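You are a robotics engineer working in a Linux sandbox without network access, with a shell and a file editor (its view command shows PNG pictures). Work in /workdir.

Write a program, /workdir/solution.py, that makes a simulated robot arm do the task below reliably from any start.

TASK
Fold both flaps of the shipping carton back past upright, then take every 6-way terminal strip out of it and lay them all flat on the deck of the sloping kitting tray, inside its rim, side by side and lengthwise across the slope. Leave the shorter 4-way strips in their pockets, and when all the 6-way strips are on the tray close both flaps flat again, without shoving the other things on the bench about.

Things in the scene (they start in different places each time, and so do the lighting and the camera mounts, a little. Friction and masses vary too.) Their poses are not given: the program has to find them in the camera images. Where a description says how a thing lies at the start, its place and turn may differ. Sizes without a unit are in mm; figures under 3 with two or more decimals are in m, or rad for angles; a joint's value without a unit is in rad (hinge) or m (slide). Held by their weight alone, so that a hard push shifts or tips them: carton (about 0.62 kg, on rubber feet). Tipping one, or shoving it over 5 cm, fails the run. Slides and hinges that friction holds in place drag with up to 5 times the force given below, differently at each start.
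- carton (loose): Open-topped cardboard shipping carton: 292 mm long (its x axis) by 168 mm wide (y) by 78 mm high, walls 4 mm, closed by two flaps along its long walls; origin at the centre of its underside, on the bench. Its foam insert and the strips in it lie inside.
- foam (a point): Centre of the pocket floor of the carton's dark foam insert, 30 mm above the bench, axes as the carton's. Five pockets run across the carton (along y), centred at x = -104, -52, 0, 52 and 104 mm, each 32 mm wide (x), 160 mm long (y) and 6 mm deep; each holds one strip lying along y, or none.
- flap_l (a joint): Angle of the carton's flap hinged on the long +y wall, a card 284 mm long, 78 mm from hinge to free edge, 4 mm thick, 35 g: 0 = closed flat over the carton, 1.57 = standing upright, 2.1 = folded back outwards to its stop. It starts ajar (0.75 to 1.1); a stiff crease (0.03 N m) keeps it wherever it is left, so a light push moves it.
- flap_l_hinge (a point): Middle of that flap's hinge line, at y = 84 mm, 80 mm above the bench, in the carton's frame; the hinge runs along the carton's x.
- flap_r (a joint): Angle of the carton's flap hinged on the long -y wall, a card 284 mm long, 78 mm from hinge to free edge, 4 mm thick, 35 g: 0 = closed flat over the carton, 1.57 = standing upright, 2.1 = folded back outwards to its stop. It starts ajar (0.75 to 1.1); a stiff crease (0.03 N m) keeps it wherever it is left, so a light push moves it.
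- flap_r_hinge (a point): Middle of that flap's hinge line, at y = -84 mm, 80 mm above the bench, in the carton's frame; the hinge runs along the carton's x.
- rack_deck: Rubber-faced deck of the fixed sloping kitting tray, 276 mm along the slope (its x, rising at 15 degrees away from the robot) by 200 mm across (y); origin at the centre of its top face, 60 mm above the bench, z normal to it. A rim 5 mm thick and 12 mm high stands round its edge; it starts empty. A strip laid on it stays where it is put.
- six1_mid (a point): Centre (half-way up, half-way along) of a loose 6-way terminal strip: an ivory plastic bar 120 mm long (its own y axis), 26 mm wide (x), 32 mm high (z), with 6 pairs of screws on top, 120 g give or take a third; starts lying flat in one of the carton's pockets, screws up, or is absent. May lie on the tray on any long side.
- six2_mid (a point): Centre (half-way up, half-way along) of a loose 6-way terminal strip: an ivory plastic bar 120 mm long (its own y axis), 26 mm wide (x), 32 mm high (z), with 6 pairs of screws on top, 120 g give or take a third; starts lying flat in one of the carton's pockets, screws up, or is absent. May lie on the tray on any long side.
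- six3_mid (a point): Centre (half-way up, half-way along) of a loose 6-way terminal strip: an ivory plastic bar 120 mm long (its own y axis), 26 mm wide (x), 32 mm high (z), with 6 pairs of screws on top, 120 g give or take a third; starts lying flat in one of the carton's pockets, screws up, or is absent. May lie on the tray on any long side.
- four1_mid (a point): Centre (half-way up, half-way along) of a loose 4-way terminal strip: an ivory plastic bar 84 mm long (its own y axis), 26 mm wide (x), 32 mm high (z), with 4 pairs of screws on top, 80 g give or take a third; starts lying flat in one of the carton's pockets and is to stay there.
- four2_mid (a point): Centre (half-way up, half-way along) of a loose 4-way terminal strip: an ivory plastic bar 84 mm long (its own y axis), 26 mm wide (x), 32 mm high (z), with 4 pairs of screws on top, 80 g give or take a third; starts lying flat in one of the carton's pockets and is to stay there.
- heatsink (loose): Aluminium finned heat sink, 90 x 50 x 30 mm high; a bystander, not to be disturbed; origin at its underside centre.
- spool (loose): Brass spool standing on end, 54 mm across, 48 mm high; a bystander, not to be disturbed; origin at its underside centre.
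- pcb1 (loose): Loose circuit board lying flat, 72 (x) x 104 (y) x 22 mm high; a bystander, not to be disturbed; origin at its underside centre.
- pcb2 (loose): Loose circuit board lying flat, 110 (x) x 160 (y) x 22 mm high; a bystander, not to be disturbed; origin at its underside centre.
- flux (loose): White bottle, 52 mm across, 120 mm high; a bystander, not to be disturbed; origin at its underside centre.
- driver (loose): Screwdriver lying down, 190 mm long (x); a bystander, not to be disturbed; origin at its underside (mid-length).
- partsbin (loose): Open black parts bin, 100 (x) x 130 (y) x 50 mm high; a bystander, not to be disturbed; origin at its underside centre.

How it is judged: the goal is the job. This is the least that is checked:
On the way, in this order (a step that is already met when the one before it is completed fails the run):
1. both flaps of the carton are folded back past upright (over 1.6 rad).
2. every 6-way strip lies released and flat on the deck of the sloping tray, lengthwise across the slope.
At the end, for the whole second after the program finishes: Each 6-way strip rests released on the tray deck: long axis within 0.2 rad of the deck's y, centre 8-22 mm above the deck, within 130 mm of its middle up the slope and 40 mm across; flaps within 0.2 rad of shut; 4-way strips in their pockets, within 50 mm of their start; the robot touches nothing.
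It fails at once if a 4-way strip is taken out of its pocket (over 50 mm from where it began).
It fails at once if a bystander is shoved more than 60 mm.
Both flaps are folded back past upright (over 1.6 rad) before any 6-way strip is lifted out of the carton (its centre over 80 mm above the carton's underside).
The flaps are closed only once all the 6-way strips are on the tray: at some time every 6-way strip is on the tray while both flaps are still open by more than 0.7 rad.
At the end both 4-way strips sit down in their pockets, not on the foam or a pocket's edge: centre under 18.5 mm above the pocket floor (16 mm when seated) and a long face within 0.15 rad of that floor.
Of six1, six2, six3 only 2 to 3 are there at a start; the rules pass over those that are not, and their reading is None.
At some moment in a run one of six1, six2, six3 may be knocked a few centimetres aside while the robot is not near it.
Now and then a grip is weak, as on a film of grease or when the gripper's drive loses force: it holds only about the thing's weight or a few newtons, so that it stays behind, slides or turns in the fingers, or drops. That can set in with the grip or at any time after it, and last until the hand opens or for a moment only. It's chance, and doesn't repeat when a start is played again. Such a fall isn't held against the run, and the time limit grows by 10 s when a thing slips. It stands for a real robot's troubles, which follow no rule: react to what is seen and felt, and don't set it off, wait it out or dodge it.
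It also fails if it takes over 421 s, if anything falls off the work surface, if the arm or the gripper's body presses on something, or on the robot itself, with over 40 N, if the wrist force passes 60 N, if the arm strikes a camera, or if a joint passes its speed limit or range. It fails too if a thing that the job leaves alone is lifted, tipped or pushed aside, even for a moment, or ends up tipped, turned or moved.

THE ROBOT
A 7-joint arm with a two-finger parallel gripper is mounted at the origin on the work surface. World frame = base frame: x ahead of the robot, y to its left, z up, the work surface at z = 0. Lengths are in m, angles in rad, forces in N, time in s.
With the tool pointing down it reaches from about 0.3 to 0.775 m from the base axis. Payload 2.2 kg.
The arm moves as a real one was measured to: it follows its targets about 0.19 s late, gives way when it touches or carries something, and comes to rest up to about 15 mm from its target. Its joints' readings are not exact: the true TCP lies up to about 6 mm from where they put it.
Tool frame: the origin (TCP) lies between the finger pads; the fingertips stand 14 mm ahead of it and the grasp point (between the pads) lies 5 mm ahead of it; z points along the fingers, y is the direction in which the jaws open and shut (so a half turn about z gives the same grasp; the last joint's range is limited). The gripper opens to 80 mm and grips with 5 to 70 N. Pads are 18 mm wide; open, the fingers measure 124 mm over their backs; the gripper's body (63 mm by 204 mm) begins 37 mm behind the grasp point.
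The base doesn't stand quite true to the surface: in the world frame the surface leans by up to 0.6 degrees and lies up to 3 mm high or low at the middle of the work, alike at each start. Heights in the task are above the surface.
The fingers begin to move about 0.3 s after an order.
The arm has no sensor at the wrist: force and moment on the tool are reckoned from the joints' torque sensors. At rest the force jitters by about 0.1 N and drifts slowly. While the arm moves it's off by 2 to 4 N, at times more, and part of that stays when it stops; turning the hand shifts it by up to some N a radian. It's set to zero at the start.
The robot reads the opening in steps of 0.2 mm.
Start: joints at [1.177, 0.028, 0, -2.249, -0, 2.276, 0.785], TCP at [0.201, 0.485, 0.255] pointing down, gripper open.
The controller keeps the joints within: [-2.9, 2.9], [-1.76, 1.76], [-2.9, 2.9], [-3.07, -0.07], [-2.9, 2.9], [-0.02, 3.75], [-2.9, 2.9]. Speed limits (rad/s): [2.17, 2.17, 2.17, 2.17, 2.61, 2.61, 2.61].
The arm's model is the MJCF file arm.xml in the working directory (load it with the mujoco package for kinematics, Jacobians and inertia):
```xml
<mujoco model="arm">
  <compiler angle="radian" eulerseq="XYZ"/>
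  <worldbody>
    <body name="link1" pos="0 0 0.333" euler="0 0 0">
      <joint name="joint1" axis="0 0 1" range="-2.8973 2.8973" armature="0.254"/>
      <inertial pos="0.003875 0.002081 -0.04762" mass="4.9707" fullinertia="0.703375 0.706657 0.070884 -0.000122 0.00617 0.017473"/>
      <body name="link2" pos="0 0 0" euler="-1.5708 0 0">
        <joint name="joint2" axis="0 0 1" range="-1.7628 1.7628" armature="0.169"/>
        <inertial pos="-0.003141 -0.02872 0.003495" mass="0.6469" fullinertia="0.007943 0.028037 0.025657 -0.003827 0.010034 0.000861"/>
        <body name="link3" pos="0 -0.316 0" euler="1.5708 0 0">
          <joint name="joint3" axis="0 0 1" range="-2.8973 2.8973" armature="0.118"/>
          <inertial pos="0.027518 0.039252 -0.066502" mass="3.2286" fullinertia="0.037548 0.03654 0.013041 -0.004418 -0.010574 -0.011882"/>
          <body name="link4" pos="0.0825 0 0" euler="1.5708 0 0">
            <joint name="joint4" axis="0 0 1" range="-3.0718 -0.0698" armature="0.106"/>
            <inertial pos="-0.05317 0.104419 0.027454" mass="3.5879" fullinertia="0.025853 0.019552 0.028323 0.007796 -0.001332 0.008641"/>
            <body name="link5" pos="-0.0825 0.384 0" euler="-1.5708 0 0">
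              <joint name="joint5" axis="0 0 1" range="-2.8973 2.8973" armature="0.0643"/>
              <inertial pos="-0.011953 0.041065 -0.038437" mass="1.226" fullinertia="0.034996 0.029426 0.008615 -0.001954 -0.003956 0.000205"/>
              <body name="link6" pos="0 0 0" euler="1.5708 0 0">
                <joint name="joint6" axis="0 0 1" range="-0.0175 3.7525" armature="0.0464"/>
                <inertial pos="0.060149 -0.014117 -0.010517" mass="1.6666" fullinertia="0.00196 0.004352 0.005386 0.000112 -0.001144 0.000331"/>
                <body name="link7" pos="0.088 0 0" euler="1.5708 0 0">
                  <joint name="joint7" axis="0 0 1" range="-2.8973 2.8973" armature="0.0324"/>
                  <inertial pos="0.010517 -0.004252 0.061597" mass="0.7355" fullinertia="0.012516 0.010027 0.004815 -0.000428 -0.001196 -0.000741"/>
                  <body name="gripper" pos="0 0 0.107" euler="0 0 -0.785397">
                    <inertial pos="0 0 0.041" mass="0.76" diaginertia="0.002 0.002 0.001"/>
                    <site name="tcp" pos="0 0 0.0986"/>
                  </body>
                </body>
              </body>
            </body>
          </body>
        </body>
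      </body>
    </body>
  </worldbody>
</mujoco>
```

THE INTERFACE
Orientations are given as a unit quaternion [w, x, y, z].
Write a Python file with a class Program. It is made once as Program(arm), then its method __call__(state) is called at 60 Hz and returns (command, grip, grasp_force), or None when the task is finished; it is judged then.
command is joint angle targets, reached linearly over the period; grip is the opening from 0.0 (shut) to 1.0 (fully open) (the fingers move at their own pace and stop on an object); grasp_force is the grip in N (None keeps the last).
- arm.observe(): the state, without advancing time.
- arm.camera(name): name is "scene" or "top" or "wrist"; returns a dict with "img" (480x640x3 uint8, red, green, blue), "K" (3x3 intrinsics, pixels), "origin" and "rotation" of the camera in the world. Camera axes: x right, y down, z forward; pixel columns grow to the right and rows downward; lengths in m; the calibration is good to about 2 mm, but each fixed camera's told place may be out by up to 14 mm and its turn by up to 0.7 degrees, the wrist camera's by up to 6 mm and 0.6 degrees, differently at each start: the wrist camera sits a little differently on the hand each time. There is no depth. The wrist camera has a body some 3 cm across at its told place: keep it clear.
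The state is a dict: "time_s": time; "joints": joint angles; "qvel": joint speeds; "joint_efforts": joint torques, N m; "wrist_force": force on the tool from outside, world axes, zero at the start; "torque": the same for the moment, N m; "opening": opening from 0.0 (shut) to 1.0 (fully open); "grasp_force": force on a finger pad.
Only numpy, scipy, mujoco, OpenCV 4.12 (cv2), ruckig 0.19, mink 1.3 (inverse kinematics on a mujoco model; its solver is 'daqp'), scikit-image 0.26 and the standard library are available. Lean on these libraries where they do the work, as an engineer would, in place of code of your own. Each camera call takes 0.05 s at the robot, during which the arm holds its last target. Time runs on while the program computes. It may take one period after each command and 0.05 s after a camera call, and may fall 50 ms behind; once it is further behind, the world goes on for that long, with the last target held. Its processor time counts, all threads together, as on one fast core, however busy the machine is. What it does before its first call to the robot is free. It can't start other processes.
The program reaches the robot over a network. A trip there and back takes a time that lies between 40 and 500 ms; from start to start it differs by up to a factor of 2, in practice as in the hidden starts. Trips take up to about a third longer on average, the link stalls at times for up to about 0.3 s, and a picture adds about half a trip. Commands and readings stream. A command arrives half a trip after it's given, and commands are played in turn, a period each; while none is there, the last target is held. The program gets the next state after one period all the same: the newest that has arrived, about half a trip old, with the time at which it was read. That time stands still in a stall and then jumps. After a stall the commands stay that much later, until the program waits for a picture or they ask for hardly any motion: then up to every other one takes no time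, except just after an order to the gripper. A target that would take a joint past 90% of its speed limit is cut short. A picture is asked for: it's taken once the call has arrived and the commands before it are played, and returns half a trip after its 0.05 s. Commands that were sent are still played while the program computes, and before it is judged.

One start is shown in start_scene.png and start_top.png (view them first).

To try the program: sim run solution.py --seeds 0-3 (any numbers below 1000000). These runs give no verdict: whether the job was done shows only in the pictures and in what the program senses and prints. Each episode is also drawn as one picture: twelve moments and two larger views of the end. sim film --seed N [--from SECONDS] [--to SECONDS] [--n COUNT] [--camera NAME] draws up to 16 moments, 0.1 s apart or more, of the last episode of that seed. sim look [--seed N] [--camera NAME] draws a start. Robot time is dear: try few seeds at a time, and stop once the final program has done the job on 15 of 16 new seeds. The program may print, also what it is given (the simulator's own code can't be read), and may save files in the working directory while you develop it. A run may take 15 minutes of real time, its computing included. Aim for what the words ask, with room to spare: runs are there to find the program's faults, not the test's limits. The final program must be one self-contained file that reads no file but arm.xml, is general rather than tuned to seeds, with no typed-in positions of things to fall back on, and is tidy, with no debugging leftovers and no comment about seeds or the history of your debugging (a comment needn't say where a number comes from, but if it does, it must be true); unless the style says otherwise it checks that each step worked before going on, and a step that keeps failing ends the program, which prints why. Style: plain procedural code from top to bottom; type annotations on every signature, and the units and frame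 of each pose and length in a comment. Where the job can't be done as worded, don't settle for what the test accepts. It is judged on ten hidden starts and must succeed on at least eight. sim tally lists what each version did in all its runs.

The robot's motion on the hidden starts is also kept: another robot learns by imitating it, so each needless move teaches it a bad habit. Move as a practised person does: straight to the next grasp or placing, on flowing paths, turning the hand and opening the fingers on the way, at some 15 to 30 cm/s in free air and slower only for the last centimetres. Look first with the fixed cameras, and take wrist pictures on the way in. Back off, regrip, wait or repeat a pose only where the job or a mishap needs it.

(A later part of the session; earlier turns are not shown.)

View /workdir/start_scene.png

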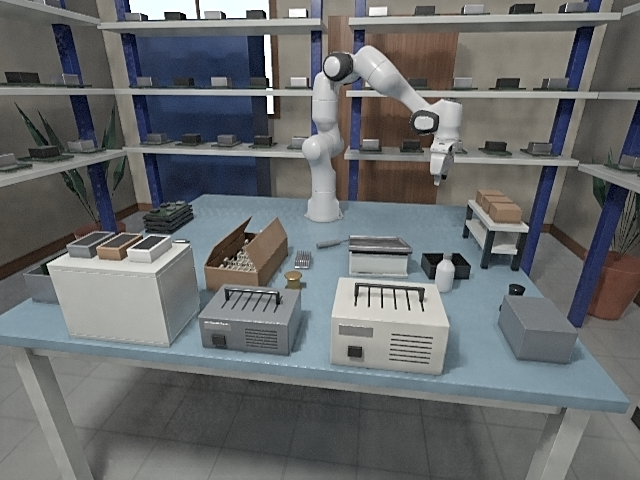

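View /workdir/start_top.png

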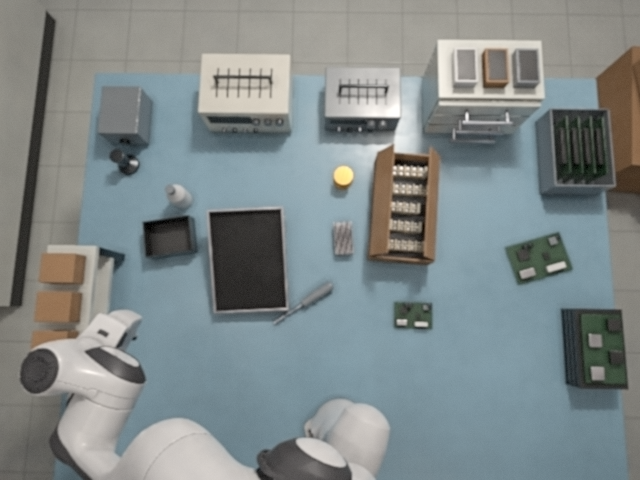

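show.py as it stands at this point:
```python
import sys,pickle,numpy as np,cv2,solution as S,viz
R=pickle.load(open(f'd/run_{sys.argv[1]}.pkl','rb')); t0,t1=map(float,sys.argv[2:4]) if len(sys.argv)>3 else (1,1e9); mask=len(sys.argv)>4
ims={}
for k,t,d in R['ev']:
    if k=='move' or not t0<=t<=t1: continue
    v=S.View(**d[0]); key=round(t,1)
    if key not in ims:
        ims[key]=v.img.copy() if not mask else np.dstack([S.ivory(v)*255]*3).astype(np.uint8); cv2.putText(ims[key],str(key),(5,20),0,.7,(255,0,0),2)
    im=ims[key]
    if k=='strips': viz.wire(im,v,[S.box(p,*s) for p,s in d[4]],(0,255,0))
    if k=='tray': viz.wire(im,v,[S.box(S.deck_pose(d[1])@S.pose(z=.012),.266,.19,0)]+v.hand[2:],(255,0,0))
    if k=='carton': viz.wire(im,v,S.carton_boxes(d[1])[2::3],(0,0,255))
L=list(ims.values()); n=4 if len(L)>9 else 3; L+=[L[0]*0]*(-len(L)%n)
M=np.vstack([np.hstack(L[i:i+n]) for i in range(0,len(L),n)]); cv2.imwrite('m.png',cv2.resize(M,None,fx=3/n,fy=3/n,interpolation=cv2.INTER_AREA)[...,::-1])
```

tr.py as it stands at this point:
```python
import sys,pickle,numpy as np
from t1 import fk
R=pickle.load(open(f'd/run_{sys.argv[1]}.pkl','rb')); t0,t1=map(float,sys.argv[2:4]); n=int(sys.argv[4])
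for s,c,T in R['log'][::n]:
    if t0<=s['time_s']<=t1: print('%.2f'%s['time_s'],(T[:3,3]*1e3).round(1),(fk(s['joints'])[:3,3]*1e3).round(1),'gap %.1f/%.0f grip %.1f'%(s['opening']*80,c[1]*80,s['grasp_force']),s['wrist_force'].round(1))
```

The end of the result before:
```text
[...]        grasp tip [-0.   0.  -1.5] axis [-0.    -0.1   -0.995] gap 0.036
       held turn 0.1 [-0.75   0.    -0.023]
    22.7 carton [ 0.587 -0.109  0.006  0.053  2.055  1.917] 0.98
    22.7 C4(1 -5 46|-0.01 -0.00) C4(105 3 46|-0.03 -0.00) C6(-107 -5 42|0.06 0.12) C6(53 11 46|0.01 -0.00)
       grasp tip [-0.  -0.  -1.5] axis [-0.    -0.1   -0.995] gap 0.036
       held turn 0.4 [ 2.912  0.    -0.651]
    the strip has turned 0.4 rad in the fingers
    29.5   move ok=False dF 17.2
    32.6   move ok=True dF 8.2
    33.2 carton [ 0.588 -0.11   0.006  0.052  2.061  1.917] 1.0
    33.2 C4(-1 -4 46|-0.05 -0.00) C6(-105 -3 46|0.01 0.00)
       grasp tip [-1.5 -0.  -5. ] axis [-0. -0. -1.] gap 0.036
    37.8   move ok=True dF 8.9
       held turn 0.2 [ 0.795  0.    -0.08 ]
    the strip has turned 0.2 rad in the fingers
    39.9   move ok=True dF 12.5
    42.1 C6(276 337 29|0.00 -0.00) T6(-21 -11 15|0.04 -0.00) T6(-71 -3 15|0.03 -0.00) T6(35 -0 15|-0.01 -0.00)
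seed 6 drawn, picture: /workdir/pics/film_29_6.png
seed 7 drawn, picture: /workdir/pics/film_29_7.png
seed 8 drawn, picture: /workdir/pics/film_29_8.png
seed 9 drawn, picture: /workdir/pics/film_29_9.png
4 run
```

```bash
cd /workdir; ls -t d/run_* | head -5; python show.py 23609462 8 28; cp m.png m2.png;  python show.py 23609462 8 28 m; python -c "
import cv2,numpy as np
cv2.imwrite('m.png',np.vstack([cv2.imread('m2.png'),cv2.imread('m.png')]))"; sim film --seed 9 --from 9 --to 43.7 --n 12 --camera wrist
```

View /workdir/m.png

```text
d/run_23628676.pkl
d/run_23621180.pkl
d/run_23609462.pkl
d/run_23432492.pkl
d/run_23418181.pkl
picture: /workdir/pics/part_0_9.png
```

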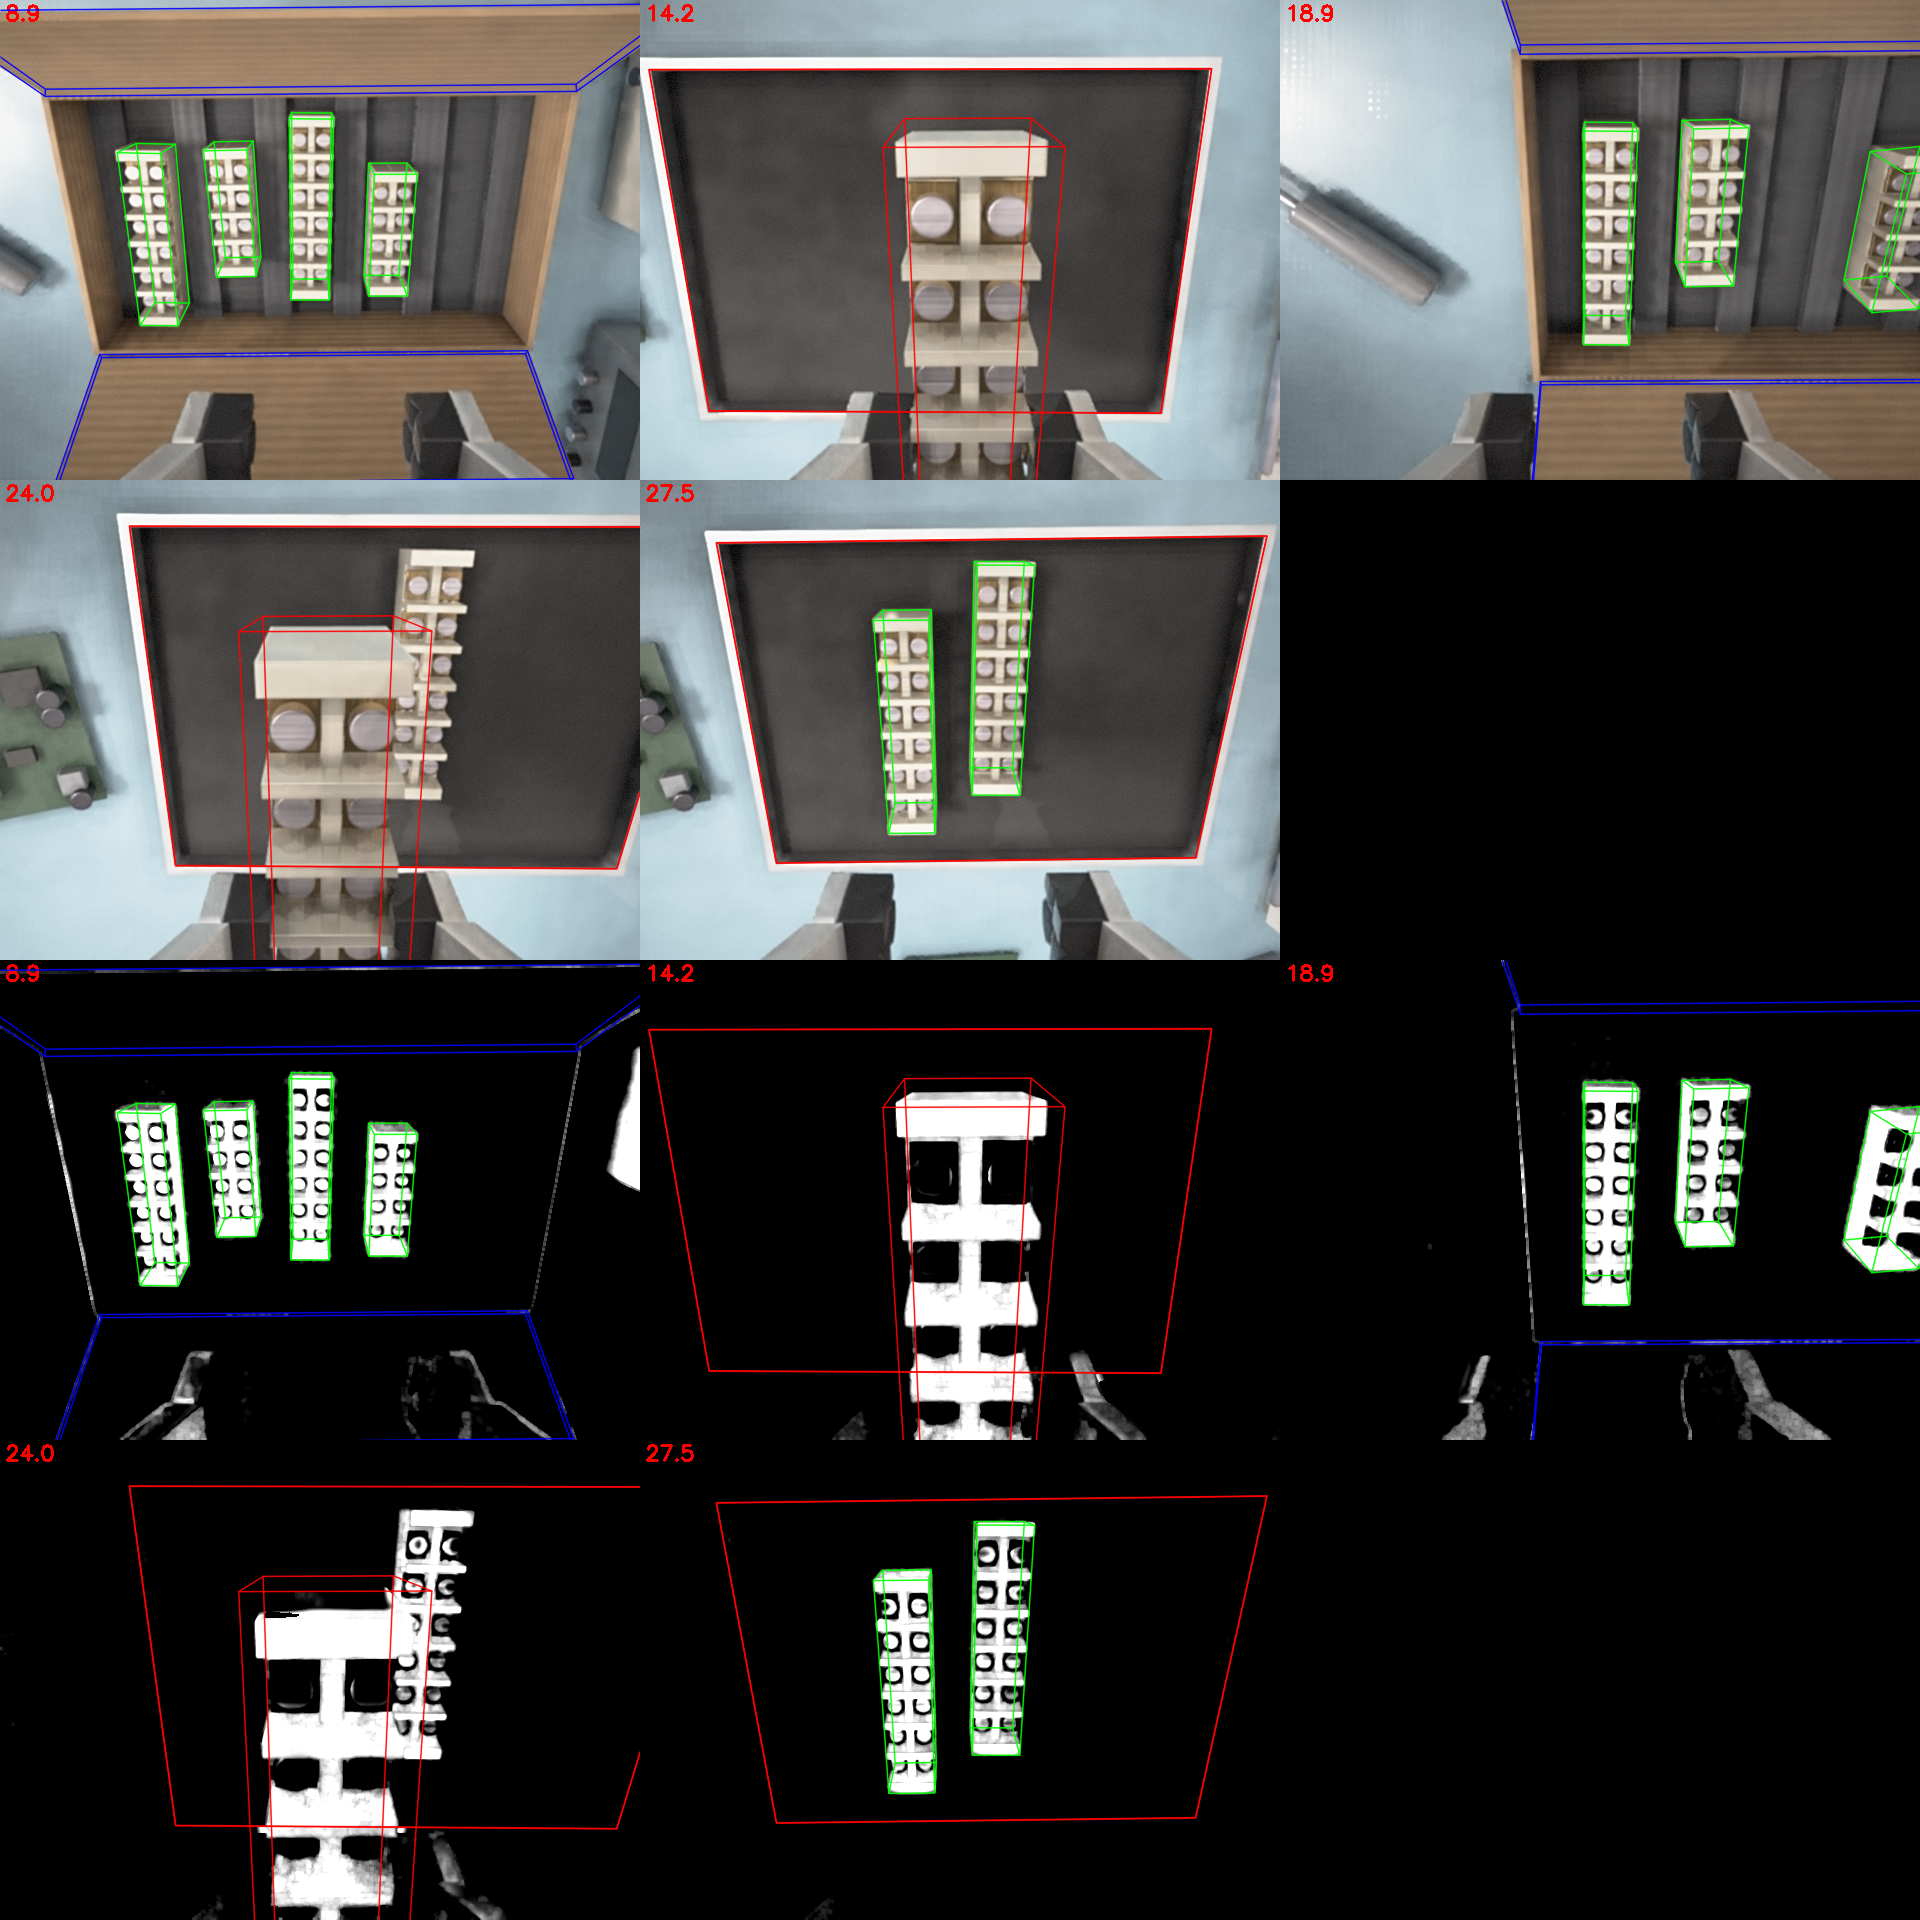

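View /workdir/pics/part_0_9.png

```bash
cd /workdir; python tr.py 23621180 33.5 36.6 6; python - <<'E'
import pickle,numpy as np,glob
np.set_printoptions(precision=2,suppress=True,linewidth=150)
for f in sorted(glob.glob('d/run_*')):
    L=pickle.load(open(f,'rb'))['log']; v=np.array([l[0]['qvel'] for l in L]); t=np.array([l[0]['time_s'] for l in L]); q=np.array([l[1][0] for l in L])
    i=abs(v).max(1).argmax(); dq=np.diff(q,axis=0)*60; j=abs(dq).max(1).argmax(); print(f,t[i],v[i],t[j],dq[j])
E
```

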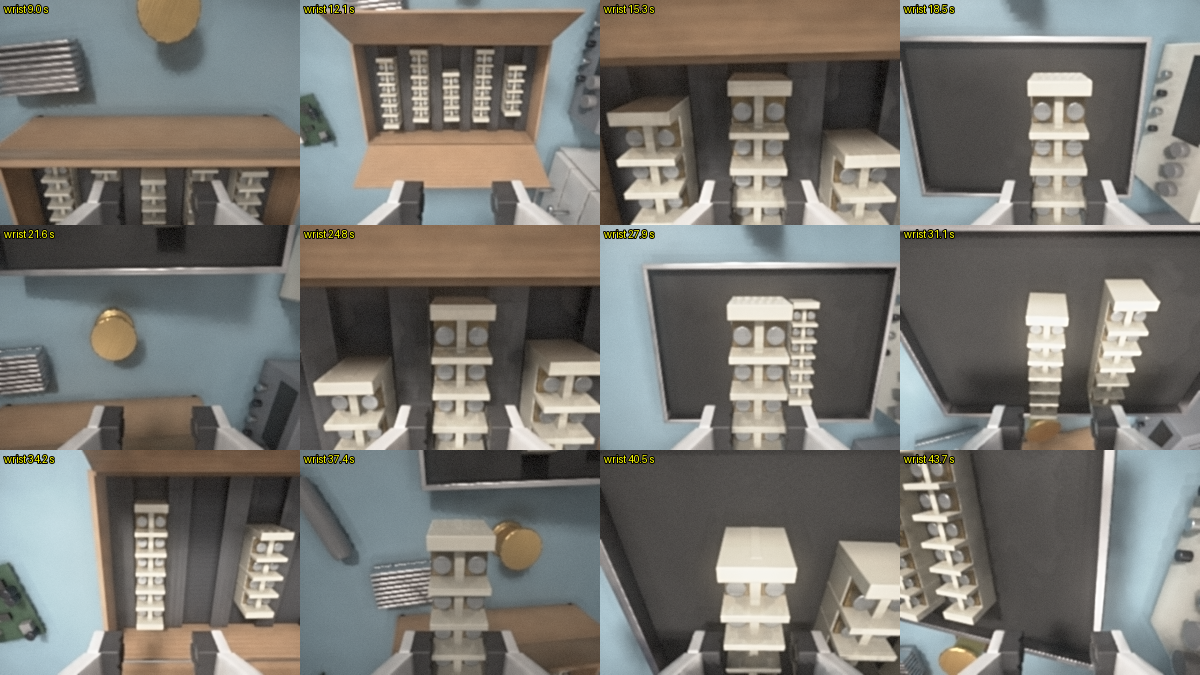

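```text
33.52 [ 626.7 -213.    92.4] [ 627.6 -212.6   64.9] gap 25.5/0 grip 40.0 [-0.5  0.7  3.8]
33.62 [ 626.7 -212.9  118.4] [ 627.7 -212.6   64.9] gap 25.5/0 grip 40.0 [-0.5  0.6  3.2]
33.72 [ 626.7 -212.9  145.4] [ 628.  -212.7   66.1] gap 25.5/0 grip 40.0 [-0.3  0.  -1.3]
33.82 [ 626.  -211.6  170.9] [ 628.1 -212.8   74.4] gap 25.5/0 grip 40.0 [-1.4 -1.  -3.1]
33.92 [ 622.2 -204.3  189.7] [ 628.3 -212.9   93.8] gap 25.5/0 grip 40.0 [ 0.4  0.6 -3. ]
34.02 [ 613.7 -188.   198.3] [ 629.2 -213.3  121.1] gap 25.5/0 grip 40.0 [-1.1  0.9 -1.7]
34.12 [ 602.  -165.5  200. ] [ 628.9 -213.3  150.7] gap 25.5/0 grip 40.0 [-0.7  0.  -0.7]
34.21 [ 589.6 -141.6  200.1] [ 628.  -212.1  175.5] gap 25.5/0 grip 40.0 [-0.8 -0.1  0.4]
34.29 [ 577.1 -117.6  200.1] [ 624.7 -206.4  191.7] gap 25.5/0 grip 40.0 [ 2.  -1.6 -1.2]
34.41 [564.7 -93.7 200.1] [ 614.1 -186.6  201.4] gap 25.5/0 grip 40.0 [ 1.1 -0.4  0.1]
34.51 [552.2 -69.7 200.1] [ 602.8 -162.1  201.6] gap 25.5/0 grip 40.0 [ 0.8 -1.   1.1]
34.60 [539.8 -45.8 200.2] [ 591.5 -137.8  199.7] gap 25.5/0 grip 40.0 [ 0.3 -0.2 -1.7]
34.72 [527.3 -21.8 200.2] [ 576.8 -107.7  198. ] gap 25.5/0 grip 40.0 [ 0.4  0.4 -0.6]
34.80 [514.8   2.2 200.2] [566.2 -87.2 197.8] gap 25.5/0 grip 40.0 [-1.2  0.6 -0.1]
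34.92 [502.4  26.1 200.2] [551.3 -59.3 198.2] gap 25.5/0 grip 40.0 [-0.3 -1.7 -2.4]
35.02 [489.9  50.1 200.3] [538.5 -35.3 198.8] gap 25.5/0 grip 40.0 [ 1.3 -0.3 -1.5]
35.12 [477.5  74.  200.3] [525.7 -10.9 199.3] gap 25.5/0 grip 40.0 [-0.7 -1.1 -0.1]
35.22 [465.   98.  200.3] [512.8  13.4 199.7] gap 25.5/0 grip 40.0 [-0.5 -0.3 -2.6]
35.29 [452.5 121.9 200.3] [503.2  31.6 199.9] gap 25.5/0 grip 40.0 [-1.7 -0.8 -0.6]
35.42 [440.1 145.9 200.4] [487.1  61.7 200.1] gap 25.5/0 grip 40.0 [-0.7 -1.1  0. ]
35.52 [427.6 169.8 200.4] [474.2  85.6 200.2] gap 25.5/0 grip 40.0 [-1.4 -0.5 -0.9]
35.62 [415.2 193.8 200.4] [461.4 109.5 200.4] gap 25.5/0 grip 40.0 [-0.4 -0.6 -0.6]
35.71 [402.7 217.7 200.4] [449.7 131.4 200.5] gap 25.5/0 grip 40.0 [-1.6 -0.9  0.2]
35.81 [390.3 241.7 200.4] [436.9 155.2 200.7] gap 25.5/0 grip 40.0 [ 0.4 -0.2 -0.7]
35.92 [377.8 265.6 200.5] [423.1 180.9 200.8] gap 25.5/0 grip 40.0 [-1.5  1.4 -1.7]
36.02 [365.7 289.  200.5] [410.4 204.6 200.9] gap 25.5/0 grip 40.0 [-2.  -1.  -0.3]
36.12 [355.9 307.8 200.5] [397.7 228.3 201. ] gap 25.5/0 grip 40.0 [ 0.6 -1.8  0.8]
36.21 [350.7 317.8 200.5] [385.3 249.5 201.2] gap 25.5/0 grip 40.0 [-0.8 -1.1  0.1]
36.32 [349.3 320.5 200.5] [371.5 275.  201.5] gap 25.5/0 grip 40.0 [-1.6 -0.3 -0.2]
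36.42 [349.2 320.6 200.5] [360.2 297.3 201.3] gap 25.5/0 grip 40.0 [-1.9  0.2 -1. ]
d/run_23418181.pkl 3.2167 [-0.68 -0.03 -0.    0.    0.   -0.03 -0.81] 24.3667 [ 0.38 -0.49 -0.03 -0.86  0.04  0.89  0.41]
d/run_23432492.pkl 43.15 [-0.13 -0.79 -0.   -0.25 -0.37 -0.52  0.29] 45.45 [ 0.13  0.5   0.04 -0.12  0.04  0.92  0.12]
d/run_23609462.pkl 26.675 [-0.3  -0.79 -0.   -0.41 -1.64 -0.4   1.38] 26.125 [-0.42 -1.1   0.04 -0.64 -1.97 -0.47  1.64]
d/run_23621180.pkl 26.8667 [ 0.24  0.44 -0.    0.22  2.19  0.19 -1.97] 39.0917 [-17.22  -0.3    7.03  -1.97 -23.21   0.15  15.96]
d/run_23628676.pkl 24.875 [ 0.08 -0.04  0.   -0.77  1.1   1.01 -0.91] 24.475 [ 0.16  0.22  0.01 -0.54  1.38  1.   -1.14]
```

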